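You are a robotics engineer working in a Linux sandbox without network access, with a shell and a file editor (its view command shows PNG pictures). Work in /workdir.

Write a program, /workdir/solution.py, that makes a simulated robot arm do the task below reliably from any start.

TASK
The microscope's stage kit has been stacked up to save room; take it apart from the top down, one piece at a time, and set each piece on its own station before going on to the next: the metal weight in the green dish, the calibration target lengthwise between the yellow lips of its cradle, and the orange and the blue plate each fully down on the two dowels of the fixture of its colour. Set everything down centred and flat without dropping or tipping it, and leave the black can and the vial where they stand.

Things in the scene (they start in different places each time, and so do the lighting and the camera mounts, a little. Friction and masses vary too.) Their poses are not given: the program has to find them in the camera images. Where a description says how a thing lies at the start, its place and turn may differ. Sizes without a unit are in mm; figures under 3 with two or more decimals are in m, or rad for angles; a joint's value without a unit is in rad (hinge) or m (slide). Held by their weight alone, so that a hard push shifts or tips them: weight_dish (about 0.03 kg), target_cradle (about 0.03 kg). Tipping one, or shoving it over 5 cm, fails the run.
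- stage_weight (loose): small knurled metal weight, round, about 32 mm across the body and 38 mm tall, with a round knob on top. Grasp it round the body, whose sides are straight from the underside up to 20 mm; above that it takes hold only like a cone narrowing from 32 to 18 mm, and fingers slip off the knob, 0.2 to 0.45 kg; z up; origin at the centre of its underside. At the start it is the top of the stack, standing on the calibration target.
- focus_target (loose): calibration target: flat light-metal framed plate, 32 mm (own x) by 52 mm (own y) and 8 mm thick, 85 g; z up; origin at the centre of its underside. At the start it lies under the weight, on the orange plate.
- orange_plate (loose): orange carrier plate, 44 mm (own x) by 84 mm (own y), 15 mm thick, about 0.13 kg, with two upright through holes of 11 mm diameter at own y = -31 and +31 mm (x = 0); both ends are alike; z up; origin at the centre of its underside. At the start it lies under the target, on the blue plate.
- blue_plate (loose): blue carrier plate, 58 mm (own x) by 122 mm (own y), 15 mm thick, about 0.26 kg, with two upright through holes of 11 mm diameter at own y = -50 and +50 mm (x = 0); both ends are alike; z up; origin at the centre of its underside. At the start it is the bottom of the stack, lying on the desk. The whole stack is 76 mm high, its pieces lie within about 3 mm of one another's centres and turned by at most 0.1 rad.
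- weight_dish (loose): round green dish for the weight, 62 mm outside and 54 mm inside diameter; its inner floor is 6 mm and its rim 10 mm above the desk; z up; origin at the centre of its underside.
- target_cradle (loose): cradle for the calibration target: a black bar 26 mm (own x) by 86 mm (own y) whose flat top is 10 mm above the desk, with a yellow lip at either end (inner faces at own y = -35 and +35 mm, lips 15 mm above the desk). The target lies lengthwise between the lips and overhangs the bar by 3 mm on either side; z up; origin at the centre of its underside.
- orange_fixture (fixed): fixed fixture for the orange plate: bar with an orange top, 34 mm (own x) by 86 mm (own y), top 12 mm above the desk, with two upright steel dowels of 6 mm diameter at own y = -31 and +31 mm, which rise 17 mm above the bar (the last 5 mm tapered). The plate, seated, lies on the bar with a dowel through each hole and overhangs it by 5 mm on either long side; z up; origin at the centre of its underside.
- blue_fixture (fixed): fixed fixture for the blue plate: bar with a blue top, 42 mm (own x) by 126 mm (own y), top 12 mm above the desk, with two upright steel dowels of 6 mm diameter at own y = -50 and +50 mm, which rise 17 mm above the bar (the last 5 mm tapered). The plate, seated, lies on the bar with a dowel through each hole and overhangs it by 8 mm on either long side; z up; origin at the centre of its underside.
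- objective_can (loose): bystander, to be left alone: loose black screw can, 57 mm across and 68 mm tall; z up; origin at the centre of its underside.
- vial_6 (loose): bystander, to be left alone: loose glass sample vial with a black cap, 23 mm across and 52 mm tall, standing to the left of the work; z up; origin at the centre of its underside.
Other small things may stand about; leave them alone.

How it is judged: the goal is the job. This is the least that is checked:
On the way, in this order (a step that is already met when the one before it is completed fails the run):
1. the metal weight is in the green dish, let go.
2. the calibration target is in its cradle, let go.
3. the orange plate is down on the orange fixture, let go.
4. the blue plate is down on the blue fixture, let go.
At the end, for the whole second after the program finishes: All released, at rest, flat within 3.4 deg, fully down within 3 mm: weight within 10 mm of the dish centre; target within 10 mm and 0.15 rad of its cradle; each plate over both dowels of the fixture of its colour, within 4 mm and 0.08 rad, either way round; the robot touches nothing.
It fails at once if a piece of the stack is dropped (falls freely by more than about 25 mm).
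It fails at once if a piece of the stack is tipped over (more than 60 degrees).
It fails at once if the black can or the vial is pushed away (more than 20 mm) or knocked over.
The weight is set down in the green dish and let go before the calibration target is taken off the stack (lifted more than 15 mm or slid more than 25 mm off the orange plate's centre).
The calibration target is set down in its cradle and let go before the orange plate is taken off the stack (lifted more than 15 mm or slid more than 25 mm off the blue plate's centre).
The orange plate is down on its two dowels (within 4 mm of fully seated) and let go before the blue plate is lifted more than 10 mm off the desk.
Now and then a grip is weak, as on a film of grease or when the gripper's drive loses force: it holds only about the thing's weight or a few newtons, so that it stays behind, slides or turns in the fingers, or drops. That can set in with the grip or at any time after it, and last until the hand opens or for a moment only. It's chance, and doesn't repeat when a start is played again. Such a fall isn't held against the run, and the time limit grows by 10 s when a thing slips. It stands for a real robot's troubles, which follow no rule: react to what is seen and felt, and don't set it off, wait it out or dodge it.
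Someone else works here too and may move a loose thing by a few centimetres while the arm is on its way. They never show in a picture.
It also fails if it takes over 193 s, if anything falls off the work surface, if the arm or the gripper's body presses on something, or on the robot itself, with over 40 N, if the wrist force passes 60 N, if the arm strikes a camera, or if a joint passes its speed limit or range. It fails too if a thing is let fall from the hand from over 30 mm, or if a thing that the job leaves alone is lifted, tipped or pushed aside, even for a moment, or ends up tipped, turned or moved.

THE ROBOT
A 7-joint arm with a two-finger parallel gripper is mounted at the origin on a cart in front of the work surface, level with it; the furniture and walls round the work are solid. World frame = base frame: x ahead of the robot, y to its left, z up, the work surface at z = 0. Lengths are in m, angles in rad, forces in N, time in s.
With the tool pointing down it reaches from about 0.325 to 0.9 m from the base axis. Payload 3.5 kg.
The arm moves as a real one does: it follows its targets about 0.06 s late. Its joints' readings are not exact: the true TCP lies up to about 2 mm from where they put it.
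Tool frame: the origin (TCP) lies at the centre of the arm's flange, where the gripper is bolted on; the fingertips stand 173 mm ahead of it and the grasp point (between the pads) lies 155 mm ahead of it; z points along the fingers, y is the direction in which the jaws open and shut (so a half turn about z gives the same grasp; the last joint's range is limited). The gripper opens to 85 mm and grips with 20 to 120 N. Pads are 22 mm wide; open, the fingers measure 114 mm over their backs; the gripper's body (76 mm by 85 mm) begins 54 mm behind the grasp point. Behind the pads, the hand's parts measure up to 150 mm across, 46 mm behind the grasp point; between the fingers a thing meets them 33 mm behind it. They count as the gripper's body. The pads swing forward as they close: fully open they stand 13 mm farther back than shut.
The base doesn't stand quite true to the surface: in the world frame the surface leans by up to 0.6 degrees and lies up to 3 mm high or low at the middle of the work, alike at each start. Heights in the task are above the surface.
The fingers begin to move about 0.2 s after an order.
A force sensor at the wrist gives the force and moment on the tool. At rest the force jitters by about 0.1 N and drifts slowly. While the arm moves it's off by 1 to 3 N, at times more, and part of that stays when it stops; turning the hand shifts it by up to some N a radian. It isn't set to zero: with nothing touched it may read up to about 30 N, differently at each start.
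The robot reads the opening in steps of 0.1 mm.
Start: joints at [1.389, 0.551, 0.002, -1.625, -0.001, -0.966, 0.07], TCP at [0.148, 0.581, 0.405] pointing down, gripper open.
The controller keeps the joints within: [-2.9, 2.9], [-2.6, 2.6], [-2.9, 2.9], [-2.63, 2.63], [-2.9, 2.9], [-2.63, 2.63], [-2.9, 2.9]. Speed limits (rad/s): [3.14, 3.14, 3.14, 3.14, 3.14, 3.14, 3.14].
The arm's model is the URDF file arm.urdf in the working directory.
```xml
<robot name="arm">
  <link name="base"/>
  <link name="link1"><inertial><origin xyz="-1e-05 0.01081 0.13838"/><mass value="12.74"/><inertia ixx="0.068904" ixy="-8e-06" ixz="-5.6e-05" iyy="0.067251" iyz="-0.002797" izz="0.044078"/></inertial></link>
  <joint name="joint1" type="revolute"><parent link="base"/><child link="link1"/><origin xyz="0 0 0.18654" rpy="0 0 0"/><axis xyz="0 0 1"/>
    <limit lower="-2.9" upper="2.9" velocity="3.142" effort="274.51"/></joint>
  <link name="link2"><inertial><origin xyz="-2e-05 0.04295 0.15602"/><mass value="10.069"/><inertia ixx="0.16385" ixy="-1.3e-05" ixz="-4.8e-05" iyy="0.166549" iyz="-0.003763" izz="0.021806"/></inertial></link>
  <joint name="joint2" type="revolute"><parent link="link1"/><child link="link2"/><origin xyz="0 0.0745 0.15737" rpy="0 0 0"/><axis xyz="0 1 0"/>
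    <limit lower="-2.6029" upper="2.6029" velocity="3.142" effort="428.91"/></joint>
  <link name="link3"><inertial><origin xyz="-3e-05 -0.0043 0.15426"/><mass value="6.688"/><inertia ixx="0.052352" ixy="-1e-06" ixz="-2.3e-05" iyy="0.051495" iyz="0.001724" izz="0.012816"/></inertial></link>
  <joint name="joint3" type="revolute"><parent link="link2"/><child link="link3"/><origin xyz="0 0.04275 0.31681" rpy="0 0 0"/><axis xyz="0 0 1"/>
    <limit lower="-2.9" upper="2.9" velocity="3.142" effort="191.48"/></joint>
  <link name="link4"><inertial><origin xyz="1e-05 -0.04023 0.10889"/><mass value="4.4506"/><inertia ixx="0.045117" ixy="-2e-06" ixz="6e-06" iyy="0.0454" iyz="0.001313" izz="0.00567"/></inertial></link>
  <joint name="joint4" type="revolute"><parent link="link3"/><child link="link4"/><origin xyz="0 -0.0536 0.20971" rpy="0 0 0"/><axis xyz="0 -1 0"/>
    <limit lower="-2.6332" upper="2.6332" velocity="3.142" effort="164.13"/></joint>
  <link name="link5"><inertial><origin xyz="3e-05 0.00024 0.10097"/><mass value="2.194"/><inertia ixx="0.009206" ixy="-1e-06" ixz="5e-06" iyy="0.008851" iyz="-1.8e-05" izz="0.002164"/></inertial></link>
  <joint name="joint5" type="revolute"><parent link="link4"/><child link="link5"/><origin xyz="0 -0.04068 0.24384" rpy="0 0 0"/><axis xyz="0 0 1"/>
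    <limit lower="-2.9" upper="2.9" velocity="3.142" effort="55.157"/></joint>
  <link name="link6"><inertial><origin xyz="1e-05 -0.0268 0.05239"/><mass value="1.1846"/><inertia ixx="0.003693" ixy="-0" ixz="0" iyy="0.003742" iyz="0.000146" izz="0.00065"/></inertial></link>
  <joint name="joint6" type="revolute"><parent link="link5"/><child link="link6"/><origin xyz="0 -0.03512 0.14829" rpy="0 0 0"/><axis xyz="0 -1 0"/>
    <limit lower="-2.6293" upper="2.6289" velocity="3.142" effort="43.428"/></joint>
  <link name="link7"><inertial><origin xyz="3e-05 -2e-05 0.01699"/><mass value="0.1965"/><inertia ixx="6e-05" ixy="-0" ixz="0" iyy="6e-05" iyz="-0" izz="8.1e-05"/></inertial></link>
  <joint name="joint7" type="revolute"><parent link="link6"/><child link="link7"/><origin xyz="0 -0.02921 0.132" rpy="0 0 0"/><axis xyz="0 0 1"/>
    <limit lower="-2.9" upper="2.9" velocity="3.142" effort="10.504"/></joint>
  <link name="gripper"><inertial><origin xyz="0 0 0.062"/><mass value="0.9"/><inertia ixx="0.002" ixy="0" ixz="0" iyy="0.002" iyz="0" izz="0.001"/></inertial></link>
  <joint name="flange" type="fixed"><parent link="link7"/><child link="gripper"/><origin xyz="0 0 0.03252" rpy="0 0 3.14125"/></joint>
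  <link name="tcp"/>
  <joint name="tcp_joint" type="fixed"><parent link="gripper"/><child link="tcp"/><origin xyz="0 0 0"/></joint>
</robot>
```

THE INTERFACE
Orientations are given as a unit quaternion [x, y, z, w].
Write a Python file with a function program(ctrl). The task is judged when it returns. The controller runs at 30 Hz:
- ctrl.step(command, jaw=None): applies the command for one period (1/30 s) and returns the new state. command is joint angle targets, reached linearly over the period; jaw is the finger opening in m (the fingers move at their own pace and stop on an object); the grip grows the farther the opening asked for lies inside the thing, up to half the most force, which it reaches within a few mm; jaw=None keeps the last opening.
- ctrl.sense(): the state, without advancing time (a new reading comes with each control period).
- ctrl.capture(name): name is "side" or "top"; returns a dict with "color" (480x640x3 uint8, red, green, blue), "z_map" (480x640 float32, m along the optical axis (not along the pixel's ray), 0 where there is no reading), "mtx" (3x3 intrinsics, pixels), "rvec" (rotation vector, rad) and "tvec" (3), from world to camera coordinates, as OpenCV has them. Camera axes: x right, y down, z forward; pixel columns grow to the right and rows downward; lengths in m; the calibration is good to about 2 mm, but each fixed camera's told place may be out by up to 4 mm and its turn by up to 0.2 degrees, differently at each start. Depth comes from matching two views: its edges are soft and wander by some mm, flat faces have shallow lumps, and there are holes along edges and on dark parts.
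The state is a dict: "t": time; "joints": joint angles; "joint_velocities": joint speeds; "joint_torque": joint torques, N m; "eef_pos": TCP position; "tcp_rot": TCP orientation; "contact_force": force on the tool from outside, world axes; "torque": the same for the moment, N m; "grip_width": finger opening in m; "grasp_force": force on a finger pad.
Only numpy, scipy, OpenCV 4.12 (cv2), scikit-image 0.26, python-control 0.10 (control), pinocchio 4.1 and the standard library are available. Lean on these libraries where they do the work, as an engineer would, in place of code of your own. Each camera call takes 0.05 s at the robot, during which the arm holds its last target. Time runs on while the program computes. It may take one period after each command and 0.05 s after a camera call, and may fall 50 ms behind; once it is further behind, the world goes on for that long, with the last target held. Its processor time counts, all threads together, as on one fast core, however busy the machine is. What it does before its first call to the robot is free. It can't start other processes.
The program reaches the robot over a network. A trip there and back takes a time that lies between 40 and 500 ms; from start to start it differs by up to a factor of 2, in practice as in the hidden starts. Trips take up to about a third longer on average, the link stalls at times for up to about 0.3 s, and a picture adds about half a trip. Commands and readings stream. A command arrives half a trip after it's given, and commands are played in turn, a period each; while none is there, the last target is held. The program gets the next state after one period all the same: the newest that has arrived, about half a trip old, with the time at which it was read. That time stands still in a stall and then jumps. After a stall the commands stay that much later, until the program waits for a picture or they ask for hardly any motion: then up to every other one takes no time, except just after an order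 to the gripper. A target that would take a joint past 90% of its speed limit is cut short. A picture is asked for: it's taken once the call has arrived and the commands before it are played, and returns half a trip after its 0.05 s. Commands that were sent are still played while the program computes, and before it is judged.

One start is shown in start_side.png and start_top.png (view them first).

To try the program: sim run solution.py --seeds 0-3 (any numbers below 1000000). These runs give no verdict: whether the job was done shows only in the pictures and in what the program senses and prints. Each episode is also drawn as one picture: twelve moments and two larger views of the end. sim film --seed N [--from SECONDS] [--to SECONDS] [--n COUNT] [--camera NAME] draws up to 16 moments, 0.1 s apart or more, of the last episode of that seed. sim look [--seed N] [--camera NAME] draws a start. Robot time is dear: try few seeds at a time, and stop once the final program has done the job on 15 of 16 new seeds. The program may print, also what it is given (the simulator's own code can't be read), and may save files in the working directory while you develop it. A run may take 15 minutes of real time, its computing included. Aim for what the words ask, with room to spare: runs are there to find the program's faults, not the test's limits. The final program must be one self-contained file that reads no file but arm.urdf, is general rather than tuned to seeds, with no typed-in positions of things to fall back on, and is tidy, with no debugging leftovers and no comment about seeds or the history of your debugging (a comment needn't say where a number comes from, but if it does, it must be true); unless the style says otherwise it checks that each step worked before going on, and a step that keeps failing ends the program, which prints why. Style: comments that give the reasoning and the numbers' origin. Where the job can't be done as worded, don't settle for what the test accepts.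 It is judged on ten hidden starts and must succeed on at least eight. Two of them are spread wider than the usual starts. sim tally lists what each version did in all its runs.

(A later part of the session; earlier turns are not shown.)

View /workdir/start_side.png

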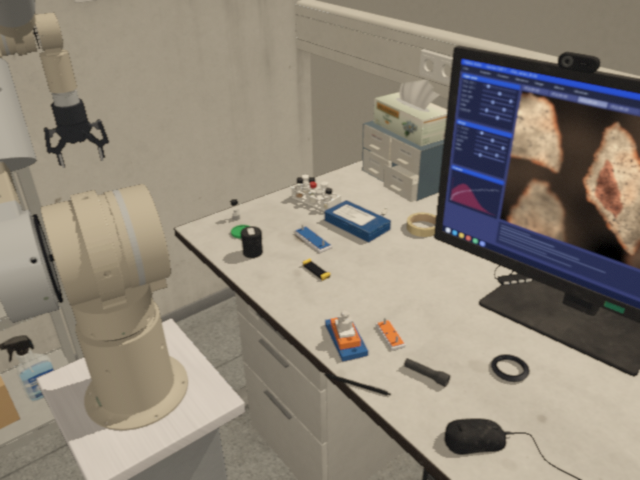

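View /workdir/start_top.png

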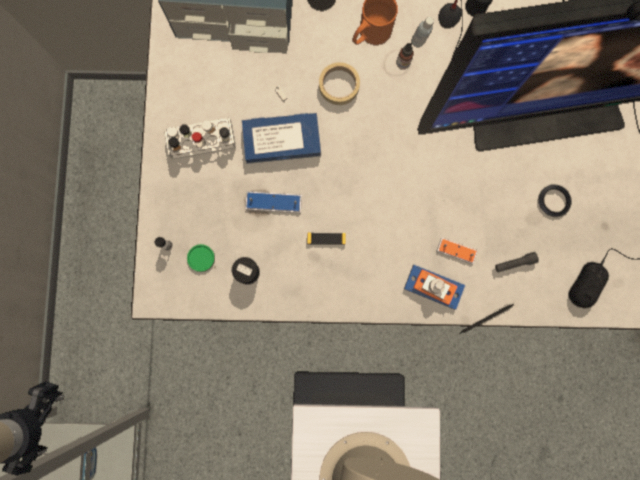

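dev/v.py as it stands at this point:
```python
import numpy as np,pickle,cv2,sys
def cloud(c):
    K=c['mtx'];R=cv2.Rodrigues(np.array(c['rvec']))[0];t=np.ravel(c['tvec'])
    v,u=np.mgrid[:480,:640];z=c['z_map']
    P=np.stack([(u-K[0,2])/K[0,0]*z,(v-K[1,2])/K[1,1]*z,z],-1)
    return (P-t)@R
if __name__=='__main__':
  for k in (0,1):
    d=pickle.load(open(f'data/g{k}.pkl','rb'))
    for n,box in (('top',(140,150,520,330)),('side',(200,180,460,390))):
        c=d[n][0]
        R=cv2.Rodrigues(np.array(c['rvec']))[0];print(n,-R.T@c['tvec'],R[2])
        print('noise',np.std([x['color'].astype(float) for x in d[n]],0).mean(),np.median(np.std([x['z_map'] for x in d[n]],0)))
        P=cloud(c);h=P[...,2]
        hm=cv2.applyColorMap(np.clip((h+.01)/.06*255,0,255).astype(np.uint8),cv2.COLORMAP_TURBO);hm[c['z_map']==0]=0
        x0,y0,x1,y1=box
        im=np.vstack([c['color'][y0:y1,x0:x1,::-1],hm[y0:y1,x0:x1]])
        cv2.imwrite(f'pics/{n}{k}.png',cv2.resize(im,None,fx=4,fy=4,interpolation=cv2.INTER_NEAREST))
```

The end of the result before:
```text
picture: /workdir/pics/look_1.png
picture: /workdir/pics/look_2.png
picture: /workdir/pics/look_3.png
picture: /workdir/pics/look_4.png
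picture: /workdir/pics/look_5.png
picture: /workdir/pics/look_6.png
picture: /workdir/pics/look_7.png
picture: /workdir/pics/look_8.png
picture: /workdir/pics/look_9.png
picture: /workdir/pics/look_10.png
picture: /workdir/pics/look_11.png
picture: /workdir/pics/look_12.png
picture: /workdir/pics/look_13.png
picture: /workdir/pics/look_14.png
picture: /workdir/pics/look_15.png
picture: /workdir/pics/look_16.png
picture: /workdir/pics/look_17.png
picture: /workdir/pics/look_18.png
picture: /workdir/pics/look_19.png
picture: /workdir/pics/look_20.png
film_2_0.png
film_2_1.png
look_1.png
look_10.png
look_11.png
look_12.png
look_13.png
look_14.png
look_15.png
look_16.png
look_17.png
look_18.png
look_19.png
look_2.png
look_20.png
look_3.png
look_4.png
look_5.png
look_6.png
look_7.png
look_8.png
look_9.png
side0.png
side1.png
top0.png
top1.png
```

```bash
cd /workdir; python -c "
import cv2,numpy as np
I=[cv2.imread(f'pics/look_{i}.png') for i in range(1,17)];print(I[0].shape)
I=[i[90:350,100:600] for i in I]
cv2.imwrite('pics/m.png',np.vstack([np.hstack(I[k*4:k*4+4]) for k in range(4)]))
"
```

View /workdir/pics/m.png

```text
(480, 640, 3)
```

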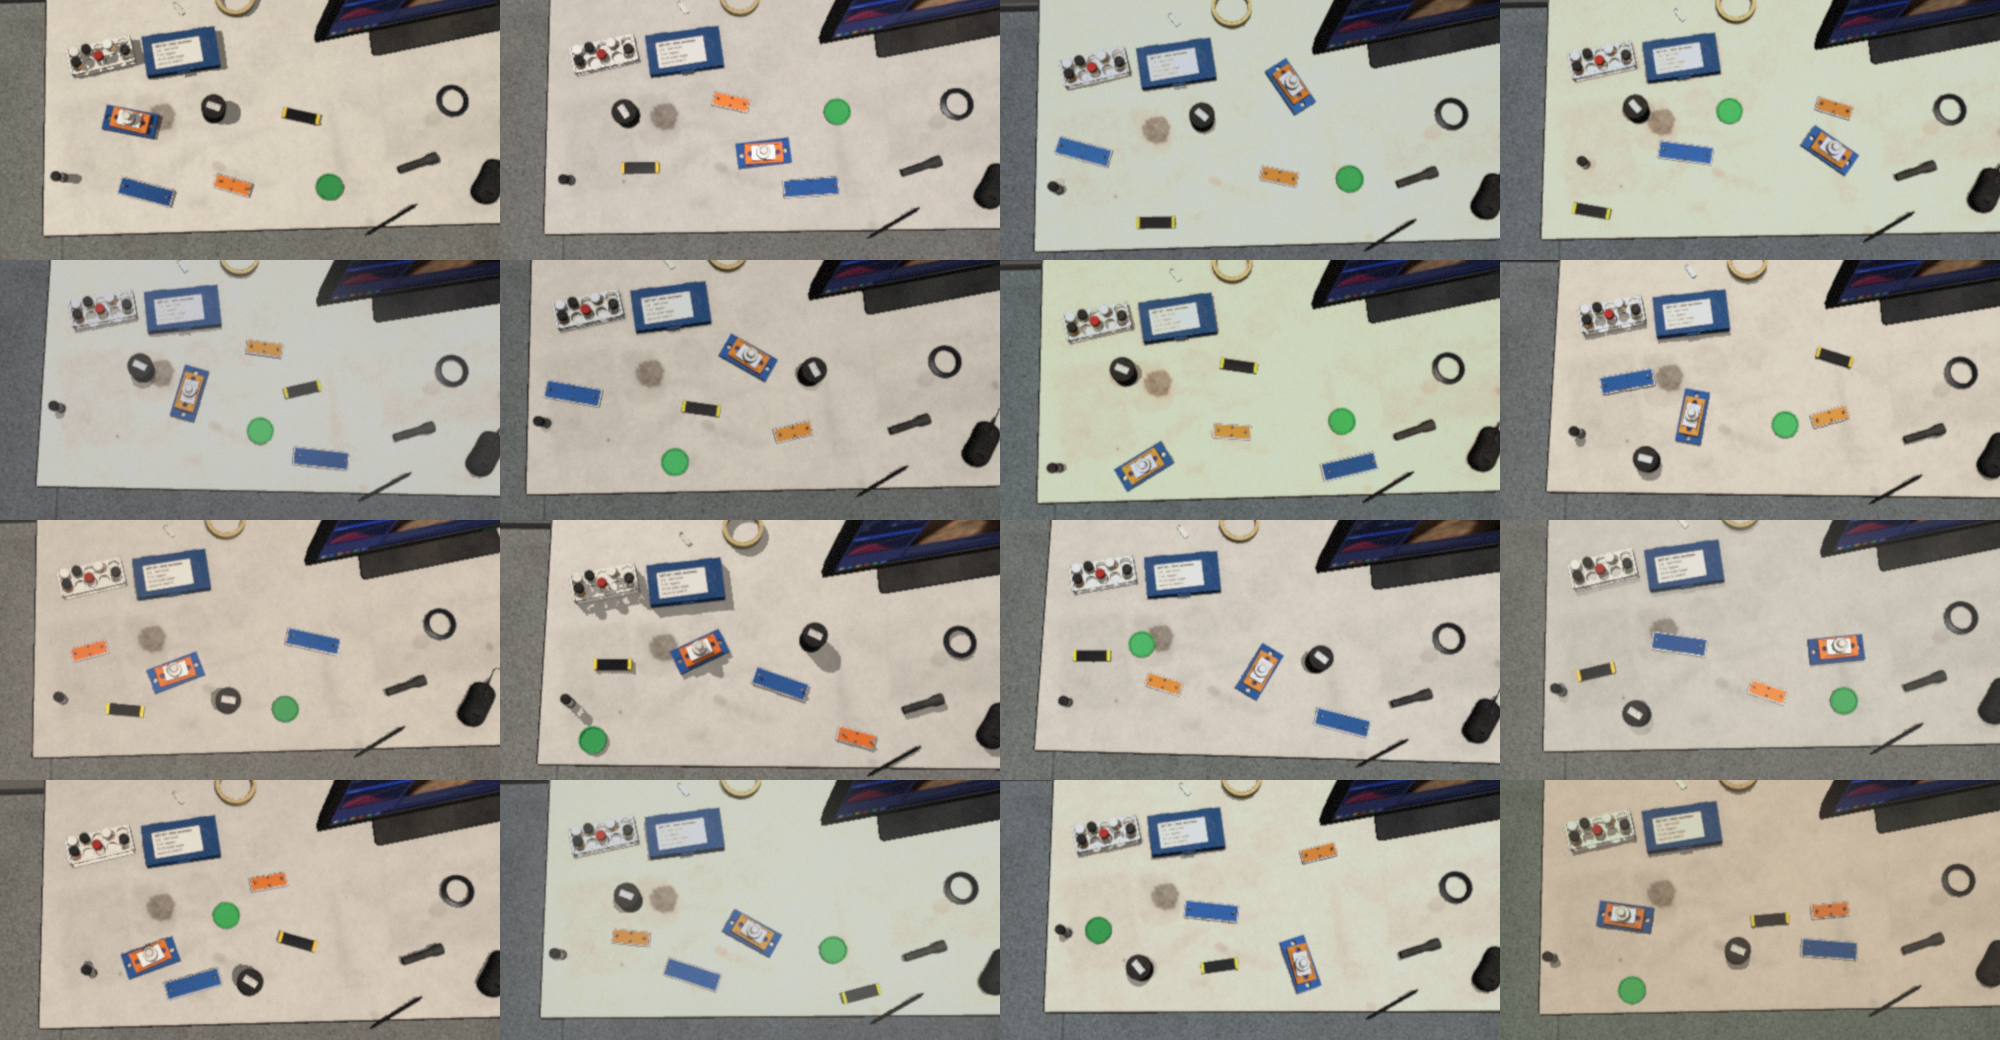

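```bash
cd /workdir; cat > dev/v2.py <<'E'
import sys; sys.path.insert(0,'dev')
from v import *
for k in (0,1):
    d=pickle.load(open(f'data/g{k}.pkl','rb'))
    H=np.full((260,360),-1.0)
    for n in d:
        c=dict(d[n][0]); Z=np.stack([x['z_map'] for x in d[n]]); c['z_map']=np.median(Z,0)
        P=cloud(c).reshape(-1,3); P=P[c['z_map'].ravel()>0]
        m=(P[:,0]>.36)&(P[:,0]<.72)&(P[:,1]>-.3)&(P[:,1]<.55)&(abs(P[:,2])<.015)
        Q=P[m];A=np.c_[Q[:,0]-.53,Q[:,1]-.15,np.ones(len(Q))];w=np.ones(len(Q),bool)
        for i in range(5):
            p=np.linalg.lstsq(A[w],Q[w,2],rcond=None)[0];r=Q[:,2]-A@p;w=abs(r)<.005
        print(k,n,p,r[w].std())
        i=((1.1-P[:,0])/.005).astype(int);j=((1.0-P[:,1])/.005).astype(int);m=(i>=0)&(i<260)&(j>=0)&(j<360)
        np.maximum.at(H,(i[m],j[m]),P[m,2])
    im=cv2.applyColorMap(np.clip(H/.5*255,0,255).astype(np.uint8),cv2.COLORMAP_TURBO);im[H<-.05]=0
    im=cv2.resize(im,None,fx=3,fy=3,interpolation=0)
    for x in np.arange(0,1.1,.1): y=int((1.1-x)/.005*3);cv2.line(im,(0,y),(1080,y),(90,90,90));cv2.putText(im,'%.1f'%x,(0,y),0,.5,(255,255,255))
    for x in np.arange(-.7,1.,.1): y=int((1.-x)/.005*3);cv2.line(im,(y,0),(y,780),(90,90,90));cv2.putText(im,'%.1f'%x,(y,12),0,.5,(255,255,255))
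    cv2.imwrite(f'pics/h{k}.png',im)
T=[]
for i,(u,v) in ((1,(231,211)),(2,(363,243)),(3,(390,176)),(5,(290,222)),(7,(244,296)),(10,(299,221)),(14,(352,242)),(16,(225,226))):
    T.append(cv2.resize(cv2.imread(f'pics/look_{i}.png')[v-25:v+25,u-25:u+25],None,fx=8,fy=8,interpolation=cv2.INTER_CUBIC))
cv2.imwrite('pics/m.png',np.vstack([np.hstack(T[:4]),np.hstack(T[4:])]))
E
python dev/v2.py
```

View /workdir/pics/h0.png

View /workdir/pics/m.png

```text
0 top [0.00737435 0.0032094  0.00313878] 0.001995487364704371
0 side [ 0.00360274  0.004866   -0.00545054] 0.0020003216763784964
1 top [0.00747059 0.00495483 0.00472445] 0.0019506041723466791
1 side [ 0.00567356  0.00151966 -0.00155531] 0.001886586008111305
```

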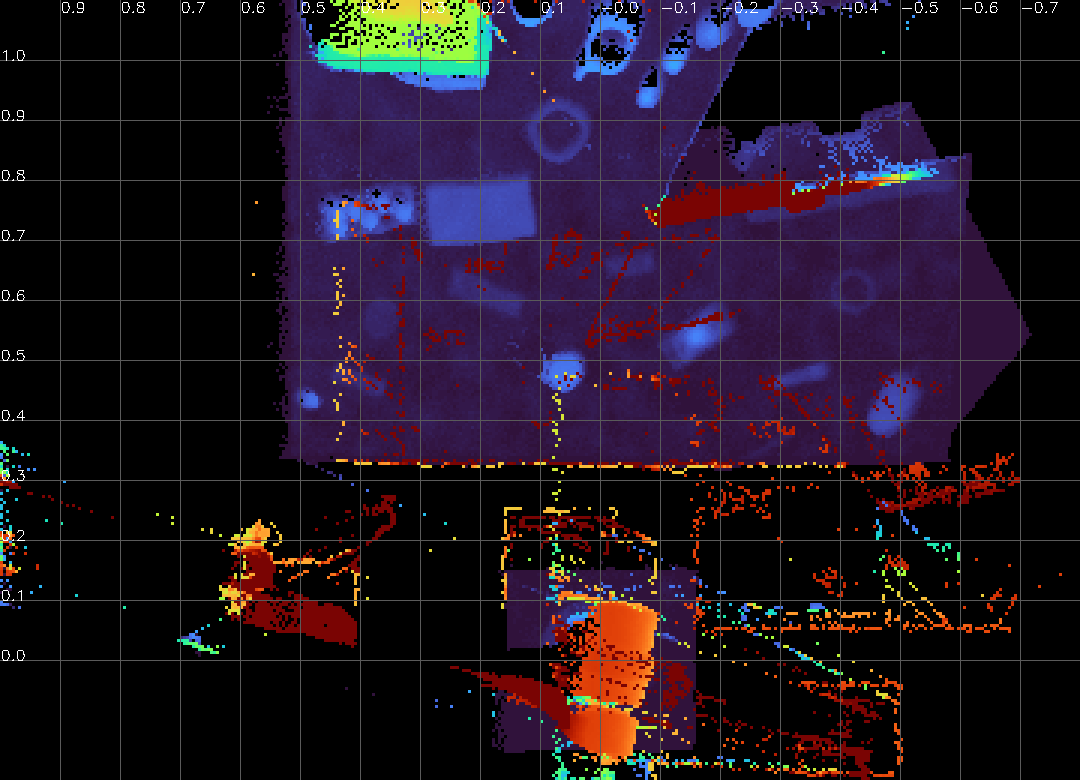

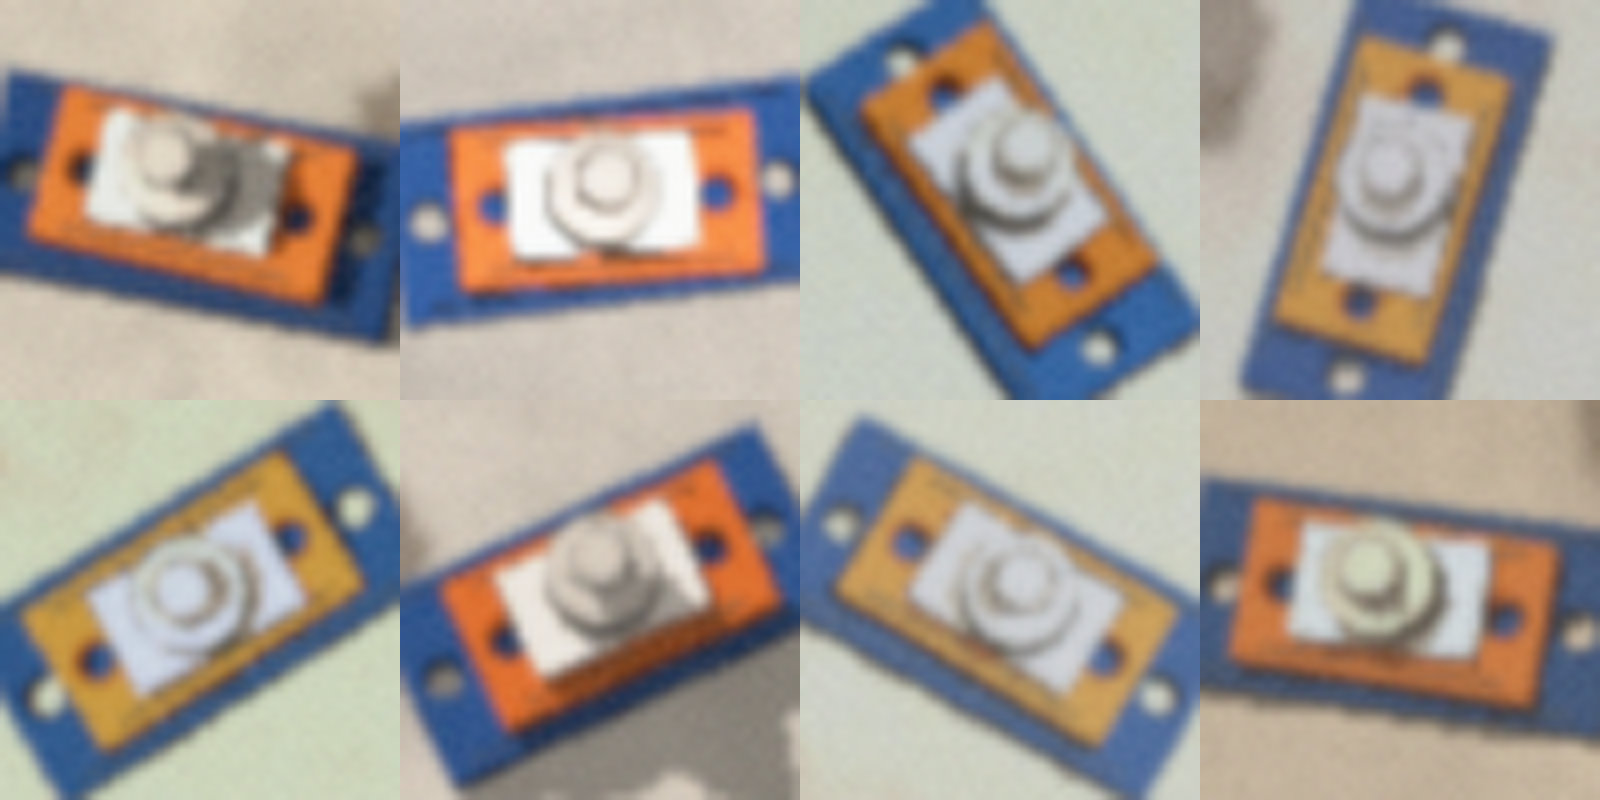

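```bash
cd /workdir; cat > dev/exp1.py <<'E'
import numpy as np, pickle, pinocchio as pin
from scipy.spatial.transform import Rotation as Rot
M=pin.buildModelFromUrdf('arm.urdf');D=M.createData();F=M.getFrameId('tcp')
def fk(q):
    pin.framesForwardKinematics(M,D,q);T=D.oMf[F];return T.translation+T.rotation[:,2]*.173,T.rotation.copy()
def ik(p,R,q):
    q=q.copy();p=p-R[:,2]*.173;idx=[0,1,3,4,5,6]
    for i in range(100):
        J=pin.computeFrameJacobian(M,D,q,F,pin.LOCAL_WORLD_ALIGNED)[:,idx];pin.framesForwardKinematics(M,D,q);T=D.oMf[F]
        e=np.r_[p-T.translation,pin.log3(R@T.rotation.T)]
        if np.abs(e).max()<1e-6:break
        d=np.linalg.solve(J.T@J+1e-5*np.eye(6),J.T@e);q[idx]+=d*min(1,.3/np.abs(d).max())
    return q
def down(yaw): return Rot.from_euler('z',yaw).as_matrix()@np.diag([1.,-1,-1])
def program(ctrl):
    log=[];pics=[]
    S={'q':np.array(ctrl.sense()['joints']),'jaw':.085}
    def step(q,tag=''):
        S['q']=q;s=ctrl.step(q,S['jaw']);log.append((tag,q.copy(),S['jaw'],s));return s
    def jm(q1,v=1.):
        q0=S['q'];n=int(30*max(.5,1.875*np.abs(q1-q0).max()/v))
        for u in np.arange(1,n+1)/n: step(q0+(q1-q0)*u**3*(10-15*u+6*u*u),'jm')
    def hold(n,tag='hold'):
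        for i in range(n): s=step(S['q'],tag)
        return s
    def snap(tag):
        hold(8);a=ctrl.capture('top');b=ctrl.capture('side');pics.append((tag,a,b,ctrl.sense(),S['q']))
    snap('ref');q0=S['q'].copy()
    S['jaw']=.04
    for p in ([.42,.25,.1],[.55,.2,.1],[.42,-.08,.1]):
        p=np.array(p);az=np.arctan2(p[1],p[0]);rad=np.array([np.cos(az),np.sin(az),0])
        qd=ik(p+[0,0,.03],down(az+np.pi/2),np.r_[az,.55,0,-1.6,0,-.96,0]);print(qd.round(2))
        jm(qd,1.5)
        for tilt in (.7,-.7):
            R=Rot.from_rotvec(rad*tilt).as_matrix()@down(az+np.pi/2)
            q=qd
            for u in np.linspace(0,1,10): q=ik(p,Rot.from_rotvec(rad*tilt*u).as_matrix()@down(az+np.pi/2),q)
            print(q.round(2));jm(q,1.5);snap('tilt');print((ctrl.sense()['joints']-q).round(4));jm(qd,1.5)
    S['jaw']=0.
    p=np.array([.42,-.08,.012]);R=down(np.pi/2)
    jm(ik(p,R,S['q']),.5);s=hold(20);f0=s['contact_force'];snap('low')
    for i in range(400):
        p[2]-=.002/30;s=step(ik(p,R,S['q']),'touch')
        if s['contact_force'][2]-f0[2]>8 or p[2]<-.008:break
    hold(20,'touch');p[2]=.13;jm(ik(p,R,S['q']),.5)
    for w in (.085,.03,.06,0): S['jaw']=w;hold(35,'jaw')
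    pickle.dump((log,pics),open('data/e1.pkl','wb'))
E
time sim run dev/exp1.py --seeds 0
cat > dev/a1.py <<'E'
import sys; sys.path.insert(0,'dev')
from exp1 import *; import cv2
log,pics=pickle.load(open('data/e1.pkl','rb'))
T=[]
for tag,a,b,s,q in pics[1:7]:
    p,R=fk(s['joints']);uv=cv2.projectPoints(p[None],a['rvec'],a['tvec'],a['mtx'],None)[0].ravel();u,v=uv.astype(int)
    im=cv2.resize(a['color'][v-40:v+40,u-40:u+40,::-1],None,fx=6,fy=6,interpolation=cv2.INTER_CUBIC);cv2.circle(im,tuple(((uv-[u-40,v-40]+.5)*6).astype(int)),3,(0,0,255),-1);T.append(im)
cv2.imwrite('pics/m.png',np.vstack([np.hstack(T[0::2]),np.hstack(T[1::2])]))
L=[l for l in log if l[0]=='touch']
for t,q,j,s in L[::10][:-6]+L[-60::2]: print(round(s['t'],2),(fk(q)[0]*1e3).round(2),(fk(s['joints'])[0]*1e3).round(2),s['contact_force'].round(1),s['torque'].round(3))
print([ (l[2],round(l[3]['grip_width'],4)) for l in log if l[0]=='jaw'][::3])
E
python dev/a1.py
```

View /workdir/pics/m.png

```text
seed 0: ran (42.13 s)
  peaks (forces smoothed over 0.04 s; joint_speed as a share of its limit): {'wrist_N': 18.78, 'joint_speed': 0.55}
  printed:
    [ 0.62  0.54  0.   -2.02  0.   -0.58 -1.49]
    [ 0.16  0.78  0.   -1.82  0.79 -1.01 -2.54]
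    [ 0.0005 -0.     -0.0001  0.0002  0.      0.0001 -0.0001]
    [ 0.99  0.78  0.   -2.06 -0.86 -0.87 -0.36]
    [-0.0004  0.      0.0001  0.      0.      0.0001  0.0001]
    [ 0.42  0.66  0.   -1.75  0.   -0.73 -1.5 ]
    [ 0.03  0.87  0.   -1.56  0.75 -1.11 -2.38]
    [ 0.0008 -0.0007  0.0002 -0.0001 -0.0002  0.0001 -0.0001]
    [ 0.74  0.87  0.   -1.79 -0.81 -0.97 -0.54]
    [-0.0008  0.      0.0001  0.0001  0.0001  0.0001  0.0001]
    [-0.09  0.47  0.   -2.18  0.   -0.49 -1.47]
    [-0.61  0.74  0.   -1.96  0.8  -0.95 -2.65]
    [ 0.0002  0.      0.0002  0.0002 -0.0001  0.0001 -0.0001]
    [ 0.32  0.74  0.   -2.21 -0.89 -0.81 -0.24]
    [-0.0002  0.      0.0003  0.0001  0.      0.0002  0.0001]
seed 0 drawn, picture: /workdir/pics/film_3_0.png
1 run
26.82 [420.   -80.    11.93] [420.33 -79.9   12.37] [  7.   15.1 -25.1] [ 0.446 -0.464 -0.15 ]
27.15 [420.   -80.    11.27] [420.49 -79.95  12.37] [  7.   15.1 -25.2] [ 0.461 -0.468 -0.166]
27.49 [420.  -80.   10.6] [420.03 -80.01  11.  ] [  7.1  15.5 -25. ] [ 0.456 -0.454 -0.156]
27.82 [420.   -80.     9.93] [419.97 -80.01  10.33] [  6.8  15.3 -25.2] [ 0.461 -0.45  -0.165]
28.15 [420.   -80.     9.27] [419.97 -80.01   9.66] [  7.   15.3 -25.5] [ 0.464 -0.463 -0.16 ]
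28.42 [420.  -80.    8.6] [419.98 -80.01   9.13] [  6.6  15.4 -25. ] [ 0.462 -0.45  -0.163]
28.82 [420.   -80.     7.93] [420.02 -80.02   8.73] [  6.7  15.2 -25.3] [ 0.461 -0.47  -0.176]
29.15 [420.   -80.     7.27] [420.   -80.01   7.62] [  7.1  15.1 -25.2] [ 0.453 -0.461 -0.171]
29.48 [420.  -80.    6.6] [420.03 -80.     6.99] [  7.   15.3 -25.4] [ 0.462 -0.463 -0.164]
29.82 [420.   -80.     5.93] [420.03 -80.     6.3 ] [  7.   15.6 -25.3] [ 0.46  -0.459 -0.153]
30.15 [420.   -80.     5.27] [419.94 -80.     5.64] [  6.7  15.2 -25.2] [ 0.463 -0.463 -0.173]
30.49 [420.  -80.    4.6] [420.03 -80.     5.23] [  7.1  15.5 -25.2] [ 0.456 -0.473 -0.152]
30.82 [420.   -80.     3.93] [419.96 -80.     4.31] [  7.1  15.3 -25.1] [ 0.468 -0.454 -0.167]
31.15 [420.   -80.     3.27] [419.98 -79.94   3.66] [  7.   15.2 -25.1] [ 0.465 -0.465 -0.163]
31.49 [420.  -80.    2.6] [419.94 -80.02   2.99] [  6.9  15.2 -25.1] [ 0.463 -0.458 -0.161]
31.82 [420.   -80.     1.93] [419.94 -80.02   2.34] [  7.2  15.3 -25. ] [ 0.471 -0.462 -0.164]
32.16 [420.   -80.     1.27] [419.94 -80.02   1.66] [  7.   15.4 -24.9] [ 0.47  -0.469 -0.161]
32.49 [420.  -80.    0.6] [419.93 -80.02   0.99] [  7.1  15.5 -25.2] [ 0.464 -0.454 -0.15 ]
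32.78 [420. -80.   0.] [ 4.1992e+02 -8.0020e+01  4.0000e-01] [  6.9  15.1 -24.8] [ 0.455 -0.446 -0.164]
32.86 [ 4.2e+02 -8.0e+01 -1.3e-01] [ 4.1992e+02 -8.0020e+01  2.6000e-01] [  6.8  15.2 -25.2] [ 0.456 -0.452 -0.156]
32.92 [ 4.2e+02 -8.0e+01 -2.7e-01] [ 4.1992e+02 -8.0020e+01  1.4000e-01] [  6.8  15.1 -25.1] [ 0.452 -0.436 -0.147]
32.99 [ 4.2e+02 -8.0e+01 -4.0e-01] [ 4.1992e+02 -8.0020e+01 -1.0000e-02] [  6.8  15.1 -25.1] [ 0.464 -0.453 -0.149]
33.05 [420.   -80.    -0.53] [ 4.1992e+02 -8.0020e+01 -1.3000e-01] [  6.8  15.3 -25. ] [ 0.461 -0.475 -0.16 ]
33.12 [420.   -80.    -0.67] [ 4.1991e+02 -8.0020e+01 -2.6000e-01] [  6.9  15.4 -24.9] [ 0.457 -0.448 -0.16 ]
33.18 [420.  -80.   -0.8] [ 4.1991e+02 -8.0010e+01 -4.0000e-01] [  7.   15.4 -24.9] [ 0.452 -0.46  -0.155]
33.25 [420.   -80.    -0.93] [419.91 -80.01  -0.53] [  7.   15.3 -25. ] [ 0.453 -0.453 -0.171]
33.33 [420.   -80.    -1.07] [419.9  -80.01  -0.68] [  7.1  15.3 -25.1] [ 0.45  -0.455 -0.15 ]
33.38 [420.  -80.   -1.2] [419.9  -80.01  -0.8 ] [  6.8  15.3 -25.1] [ 0.459 -0.461 -0.157]
33.46 [420.   -80.    -1.33] [419.9  -80.01  -0.95] [  6.9  15.5 -25.1] [ 0.463 -0.455 -0.159]
33.52 [420.   -80.    -1.47] [419.9  -80.01  -1.08] [  6.8  15.4 -25. ] [ 0.461 -0.455 -0.161]
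33.58 [420.  -80.   -1.6] [419.89 -80.01  -1.2 ] [  6.8  15.3 -25.1] [ 0.463 -0.459 -0.168]
33.66 [420.   -80.    -1.73] [419.89 -80.01  -1.35] [  6.9  15.3 -25.2] [ 0.459 -0.462 -0.154]
33.72 [420.   -80.    -1.87] [419.89 -80.01  -1.47] [  7.   15.4 -25.2] [ 0.459 -0.467 -0.161]
33.78 [420. -80.  -2.] [419.89 -80.01  -1.6 ] [  7.   15.3 -25.2] [ 0.455 -0.446 -0.176]
33.86 [420.   -80.    -2.13] [419.88 -80.01  -1.75] [  7.   15.2 -25. ] [ 0.468 -0.468 -0.16 ]
33.92 [420.   -80.    -2.27] [419.89 -80.01  -1.85] [  6.7  15.8 -22.3] [ 0.56  -0.421 -0.154]
33.98 [420.  -80.   -2.4] [419.9  -80.01  -1.86] [  6.5  15.9 -20.1] [ 0.609 -0.392 -0.159]
34.06 [420.   -80.    -2.53] [419.9  -80.02  -1.88] [  6.2  16.4 -17.1] [ 0.722 -0.325 -0.161]
34.12 [420.  -80.   -2.6] [419.9  -80.02  -1.89] [  5.9  16.9 -14.7] [ 0.812 -0.279 -0.155]
34.18 [420.  -80.   -2.6] [419.9  -80.02  -1.9 ] [  5.6  17.3 -12.4] [ 0.881 -0.234 -0.145]
34.25 [420.  -80.   -2.6] [419.9  -80.02  -1.91] [ 5.4 17.5 -9.9] [ 0.972 -0.198 -0.15 ]
34.33 [420.  -80.   -2.6] [419.9  -80.02  -1.91] [ 5.3 17.8 -9.1] [ 0.992 -0.192 -0.162]
34.38 [420.  -80.   -2.6] [419.9  -80.03  -1.91] [ 5.4 17.7 -8.9] [ 0.999 -0.187 -0.15 ]
34.46 [420.  -80.   -2.6] [419.9  -80.02  -1.91] [ 5.4 17.7 -8.9] [ 0.997 -0.199 -0.158]
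34.52 [420.  -80.   -2.6] [419.91 -80.03  -1.91] [ 5.4 17.7 -8.9] [ 1.009 -0.171 -0.15 ]
34.58 [420.  -80.   -2.6] [419.9  -80.03  -1.91] [ 5.4 17.6 -9.1] [ 0.988 -0.181 -0.152]
34.65 [420.  -80.   -2.6] [419.9  -80.03  -1.91] [ 5.4 17.7 -8.9] [ 0.995 -0.173 -0.158]
34.72 [420.  -80.   -2.6] [419.9  -80.03  -1.91] [ 5.3 17.7 -8.9] [ 0.991 -0.17  -0.162]
[(0.085, 0.0), (0.085, 0.0), (0.085, 0.0), (0.085, 0.0), (0.085, 0.0108), (0.085, 0.027), (0.085, 0.0407), (0.085, 0.0569), (0.085, 0.0712), (0.085, 0.084), (0.085, 0.085), (0.085, 0.085), (0.03, 0.085), (0.03, 0.085), (0.03, 0.085), (0.03, 0.0836), (0.03, 0.0693), (0.03, 0.0549), (0.03, 0.0396), (0.03, 0.0301), (0.03, 0.0299), (0.03, 0.0299), (0.03, 0.0299), (0.03, 0.0299), (0.06, 0.0299), (0.06, 0.0299), (0.06, 0.0299), (0.06, 0.0359), (0.06, 0.0519), (0.06, 0.0599), (0.06, 0.06), (0.06, 0.06), (0.06, 0.06), (0.06, 0.06), (0.06, 0.06), (0, 0.06), (0, 0.06), (0, 0.06), (0, 0.06), (0, 0.048), (0, 0.0342), (0, 0.0192), (0, 0.0041), (0, 0.0), (0, 0.0), (0, 0.0), (0, 0.0)]

real	0m58.593s
user	0m0.021s
sys	0m0.019s
```

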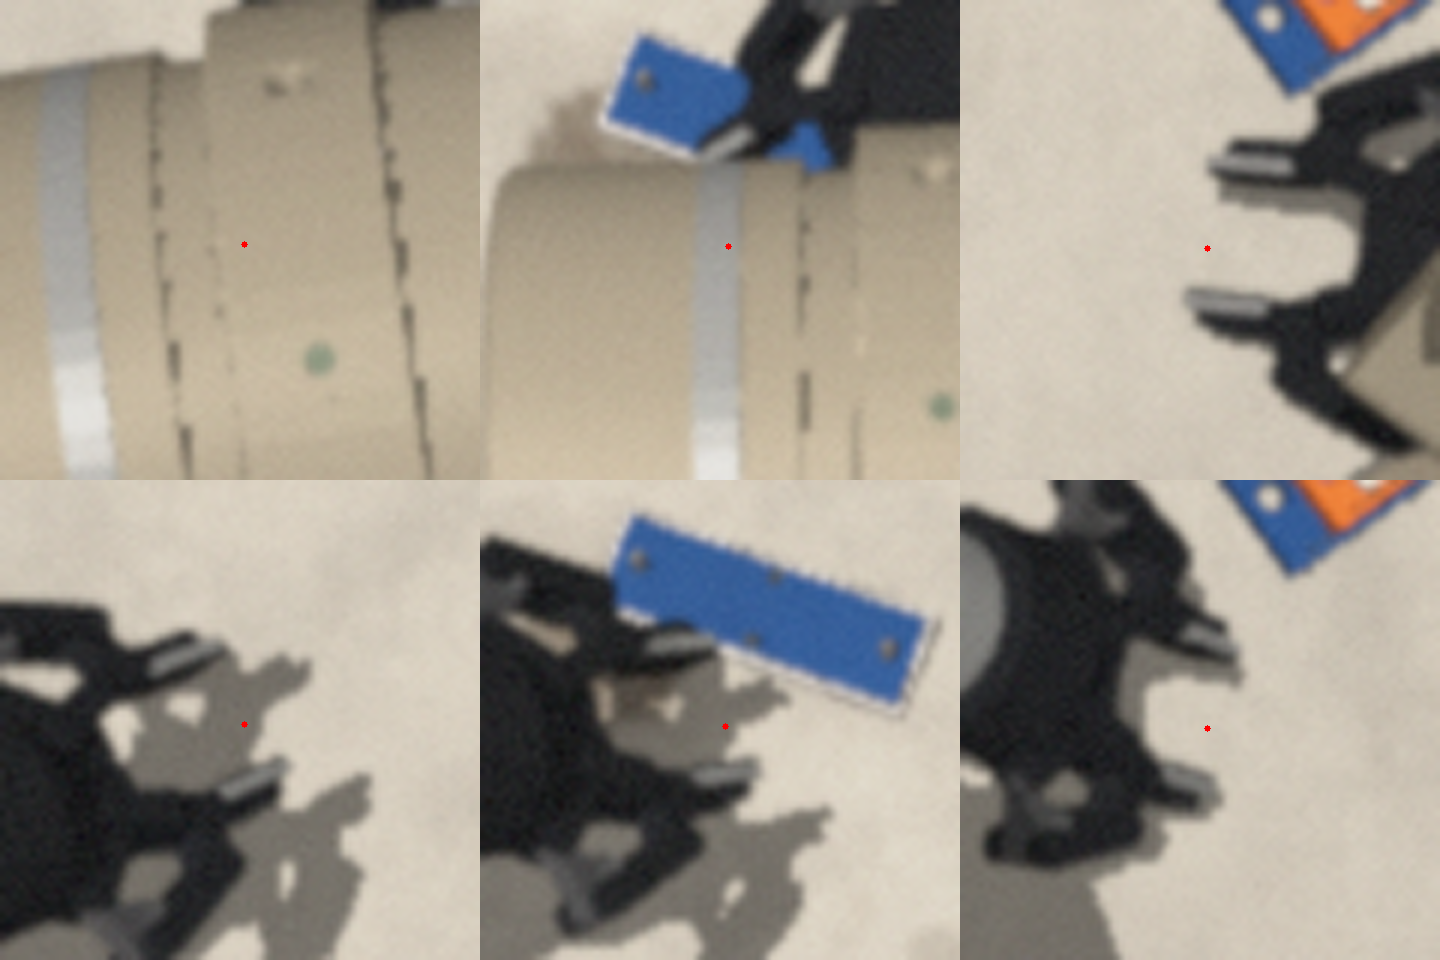

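```bash
cd /workdir; cat > dev/a2.py <<'E'
import sys; sys.path.insert(0,'dev')
from exp1 import *; import cv2
from v import cloud
np.set_printoptions(precision=2,suppress=True,linewidth=150)
out=[]
for i in range(1,17):
    I=cv2.imread(f'pics/look_{i}.png')[...,::-1].astype(np.float32)
    desk=np.median(I[170:310,160:520].reshape(-1,3),0);N=I/desk;r,g,b=N.transpose(2,0,1);m=N.max(2)+.1
    W=(slice(165,320),slice(140,500))
    f={'blue':(b-r)/m,'warm':(r-b)/m,'green':(g-np.maximum(r,b))/m}
    print(i,desk,{k:(np.median(N[W][v[W]>.2],0),round(float(np.median(v[W][v[W]>.2])),2)) for k,v in f.items()},np.percentile(N[W].max(2),.7).round(2))
    out.append(np.clip(np.dstack([f['blue'],f['green'],f['warm']])[90:350,100:600]*500,0,255).astype(np.uint8))
cv2.imwrite('pics/m.png',np.vstack([np.hstack(out[k*4:k*4+4]) for k in range(4)]))
d=pickle.load(open('data/g0.pkl','rb'))['top']
L=[cv2.GaussianBlur(cv2.medianBlur(cloud(c)[...,2].astype(np.float32),3),(0,0),3)[250:300,230:330] for c in d]
print(np.std(L[0])*1e3,np.std(L[0]-L[1])*1e3)
cam=np.array([.325,.13,1.35]);q=np.r_[.5,.55,0,-1.6,0,-.96,0];prev=None
for sgn,spots in((1,((.7,.64),(.25,.58),(-.2,.58))),(-1,((-.2,.58),(.25,.58),(.7,.64)))):
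  for az,r in spots:
    p=np.array([r*np.cos(az),r*np.sin(az),.13]);l=(cam-p)/np.linalg.norm(cam-p);h=np.array([np.cos(az+sgn*.9),np.sin(az+sgn*.9),0])
    y=np.cross(l,h);y/=np.linalg.norm(y);z=-l*np.cos(.8)+np.cross(y,l)*np.sin(.8)
    R=np.c_[np.cross(y,z),y,z]
    q=ik(p,R,np.r_[az,.6,0,-1.7,sgn*.8,-.8,0]);pin.forwardKinematics(M,D,q)
    J=[D.oMi[i].translation.copy() for i in range(2,8)]
    P=np.vstack([np.linspace(a,b,10) for a,b in zip(J[:-1],J[1:])]);c=p-z*.035
    print(q,np.linalg.norm(np.cross(P-c,l),axis=1).reshape(5,10).min(1), None if prev is None else min(fk(prev+(q-prev)*u)[0][2] for u in np.linspace(0,1,20)));prev=q
for r in (.33,.36,.45,.6,.75,.8):
  for z in (0,.15): print(r,z,ik(np.array([r,0,z]),down(0),np.r_[0,.55,0,-1.6,0,-.96,0]))
E
python dev/a2.py
```

View /workdir/pics/m.png

```text
1 [214. 203. 185.] {'blue': (array([0.22, 0.38, 0.69], dtype=float32), 0.58), 'warm': (array([1.  , 0.61, 0.32], dtype=float32), 0.59), 'green': (array([0.28, 0.7 , 0.41], dtype=float32), 0.37)} 0.19
2 [207. 197. 186.] {'blue': (array([0.28, 0.5 , 0.87], dtype=float32), 0.6), 'warm': (array([1.13, 0.7 , 0.41], dtype=float32), 0.56), 'green': (array([0.35, 0.87, 0.5 ], dtype=float32), 0.38)} 0.26
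3 [200. 205. 192.] {'blue': (array([0.27, 0.48, 0.78], dtype=float32), 0.53), 'warm': (array([0.94, 0.64, 0.31], dtype=float32), 0.57), 'green': (array([0.33, 0.78, 0.44], dtype=float32), 0.38)} 0.23
4 [207. 211. 190.] {'blue': (array([0.29, 0.48, 0.86], dtype=float32), 0.55), 'warm': (array([0.93, 0.62, 0.32], dtype=float32), 0.55), 'green': (array([0.39, 0.87, 0.52], dtype=float32), 0.36)} 0.25
5 [198. 197. 188.] {'blue': (array([0.37, 0.48, 0.73], dtype=float32), 0.44), 'warm': (array([0.95, 0.73, 0.45], dtype=float32), 0.45), 'green': (array([0.47, 0.89, 0.58], dtype=float32), 0.31)} 0.37
6 [196. 188. 175.] {'blue': (array([0.26, 0.46, 0.81], dtype=float32), 0.6), 'warm': (array([0.97, 0.69, 0.35], dtype=float32), 0.56), 'green': (array([0.38, 0.91, 0.55], dtype=float32), 0.36)} 0.23
7 [204. 210. 184.] {'blue': (array([0.25, 0.41, 0.72], dtype=float32), 0.53), 'warm': (array([0.95, 0.7 , 0.37], dtype=float32), 0.52), 'green': (array([0.36, 0.84, 0.49], dtype=float32), 0.37)} 0.23
8 [214. 204. 188.] {'blue': (array([0.26, 0.46, 0.81], dtype=float32), 0.59), 'warm': (array([0.95, 0.74, 0.4 ], dtype=float32), 0.51), 'green': (array([0.39, 0.91, 0.54], dtype=float32), 0.36)} 0.24
9 [206. 193. 177.] {'blue': (array([0.36, 0.52, 0.84], dtype=float32), 0.5), 'warm': (array([1.09, 0.66, 0.45], dtype=float32), 0.52), 'green': (array([0.42, 0.81, 0.54], dtype=float32), 0.3)} 0.34
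10 [205. 195. 181.] {'blue': (array([0.25, 0.44, 0.76], dtype=float32), 0.54), 'warm': (array([1.02, 0.57, 0.29], dtype=float32), 0.6), 'green': (array([0.3 , 0.78, 0.45], dtype=float32), 0.37)} 0.2
11 [208. 200. 188.] {'blue': (array([0.26, 0.47, 0.8 ], dtype=float32), 0.58), 'warm': (array([1.01, 0.71, 0.38], dtype=float32), 0.54), 'green': (array([0.38, 0.89, 0.54], dtype=float32), 0.36)} 0.23
12 [203. 196. 183.] {'blue': (array([0.36, 0.5 , 0.8 ], dtype=float32), 0.48), 'warm': (array([1.13, 0.74, 0.46], dtype=float32), 0.52), 'green': (array([0.45, 0.88, 0.57], dtype=float32), 0.31)} 0.35
13 [205. 193. 177.] {'blue': (array([0.26, 0.46, 0.78], dtype=float32), 0.55), 'warm': (array([1.05, 0.61, 0.34], dtype=float32), 0.58), 'green': (array([0.34, 0.86, 0.49], dtype=float32), 0.38)} 0.25
14 [205. 207. 192.] {'blue': (array([0.4 , 0.52, 0.8 ], dtype=float32), 0.45), 'warm': (array([0.95, 0.71, 0.47], dtype=float32), 0.43), 'green': (array([0.47, 0.86, 0.56], dtype=float32), 0.3)} 0.39
15 [212. 209. 192.] {'blue': (array([0.27, 0.47, 0.85], dtype=float32), 0.59), 'warm': (array([0.89, 0.62, 0.34], dtype=float32), 0.52), 'green': (array([0.28, 0.72, 0.41], dtype=float32), 0.38)} 0.24
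16 [198. 181. 159.] {'blue': (array([0.36, 0.5 , 0.76], dtype=float32), 0.46), 'warm': (array([0.98, 0.65, 0.43], dtype=float32), 0.47), 'green': (array([0.42, 0.88, 0.55], dtype=float32), 0.33)} 0.37
1.4494565 0.9602439
[ 0.21  0.85  0.   -1.89  1.58 -0.97  0.31] [0.25 0.12 0.12 0.18 0.12] None
[-0.25  0.75  0.   -2.05  1.59 -0.84  0.23] [0.23 0.16 0.16 0.21 0.12] 0.12999999127440928
[-0.67  0.71  0.   -2.11  1.72 -0.76  0.06] [0.22 0.18 0.19 0.22 0.12] 0.12999979301396125
[ 0.23  0.86  0.   -2.33 -1.89 -1.08  0.15] [0.31 0.14 0.14 0.18 0.12] 0.07636102624350502
[ 0.61  0.78  0.   -2.35 -1.96 -0.95  0.14] [0.34 0.19 0.19 0.2  0.12] 0.1295154252437291
[ 0.96  0.77  0.   -2.26 -2.11 -0.85  0.2 ] [0.37 0.23 0.21 0.21 0.12] 0.12854910294994515
0.33 0 [ 0.13  0.75  0.   -2.47  0.    0.08  0.13]
0.33 0.15 [ 0.13  0.32  0.   -2.4  -0.   -0.43  0.13]
0.36 0 [ 0.12  0.75  0.   -2.39 -0.    0.    0.12]
0.36 0.15 [ 0.12  0.35  0.   -2.32 -0.   -0.46  0.12]
0.45 0 [ 0.09  0.77  0.   -2.16  0.   -0.21  0.09]
0.45 0.15 [ 0.09  0.46  0.   -2.1  -0.   -0.58  0.09]
0.6 0 [ 0.07  0.88  0.   -1.75  0.   -0.51  0.07]
0.6 0.15 [ 0.07  0.65  0.   -1.7  -0.   -0.79  0.07]
0.75 0 [ 0.06  1.06  0.   -1.25 -0.   -0.83  0.06]
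0.75 0.15 [ 0.06  0.88  0.   -1.2  -0.   -1.06  0.06]
0.8 0 [ 0.05  1.14  0.   -1.04 -0.   -0.96  0.05]
0.8 0.15 [ 0.05  0.98  0.   -0.99 -0.   -1.18  0.05]
```

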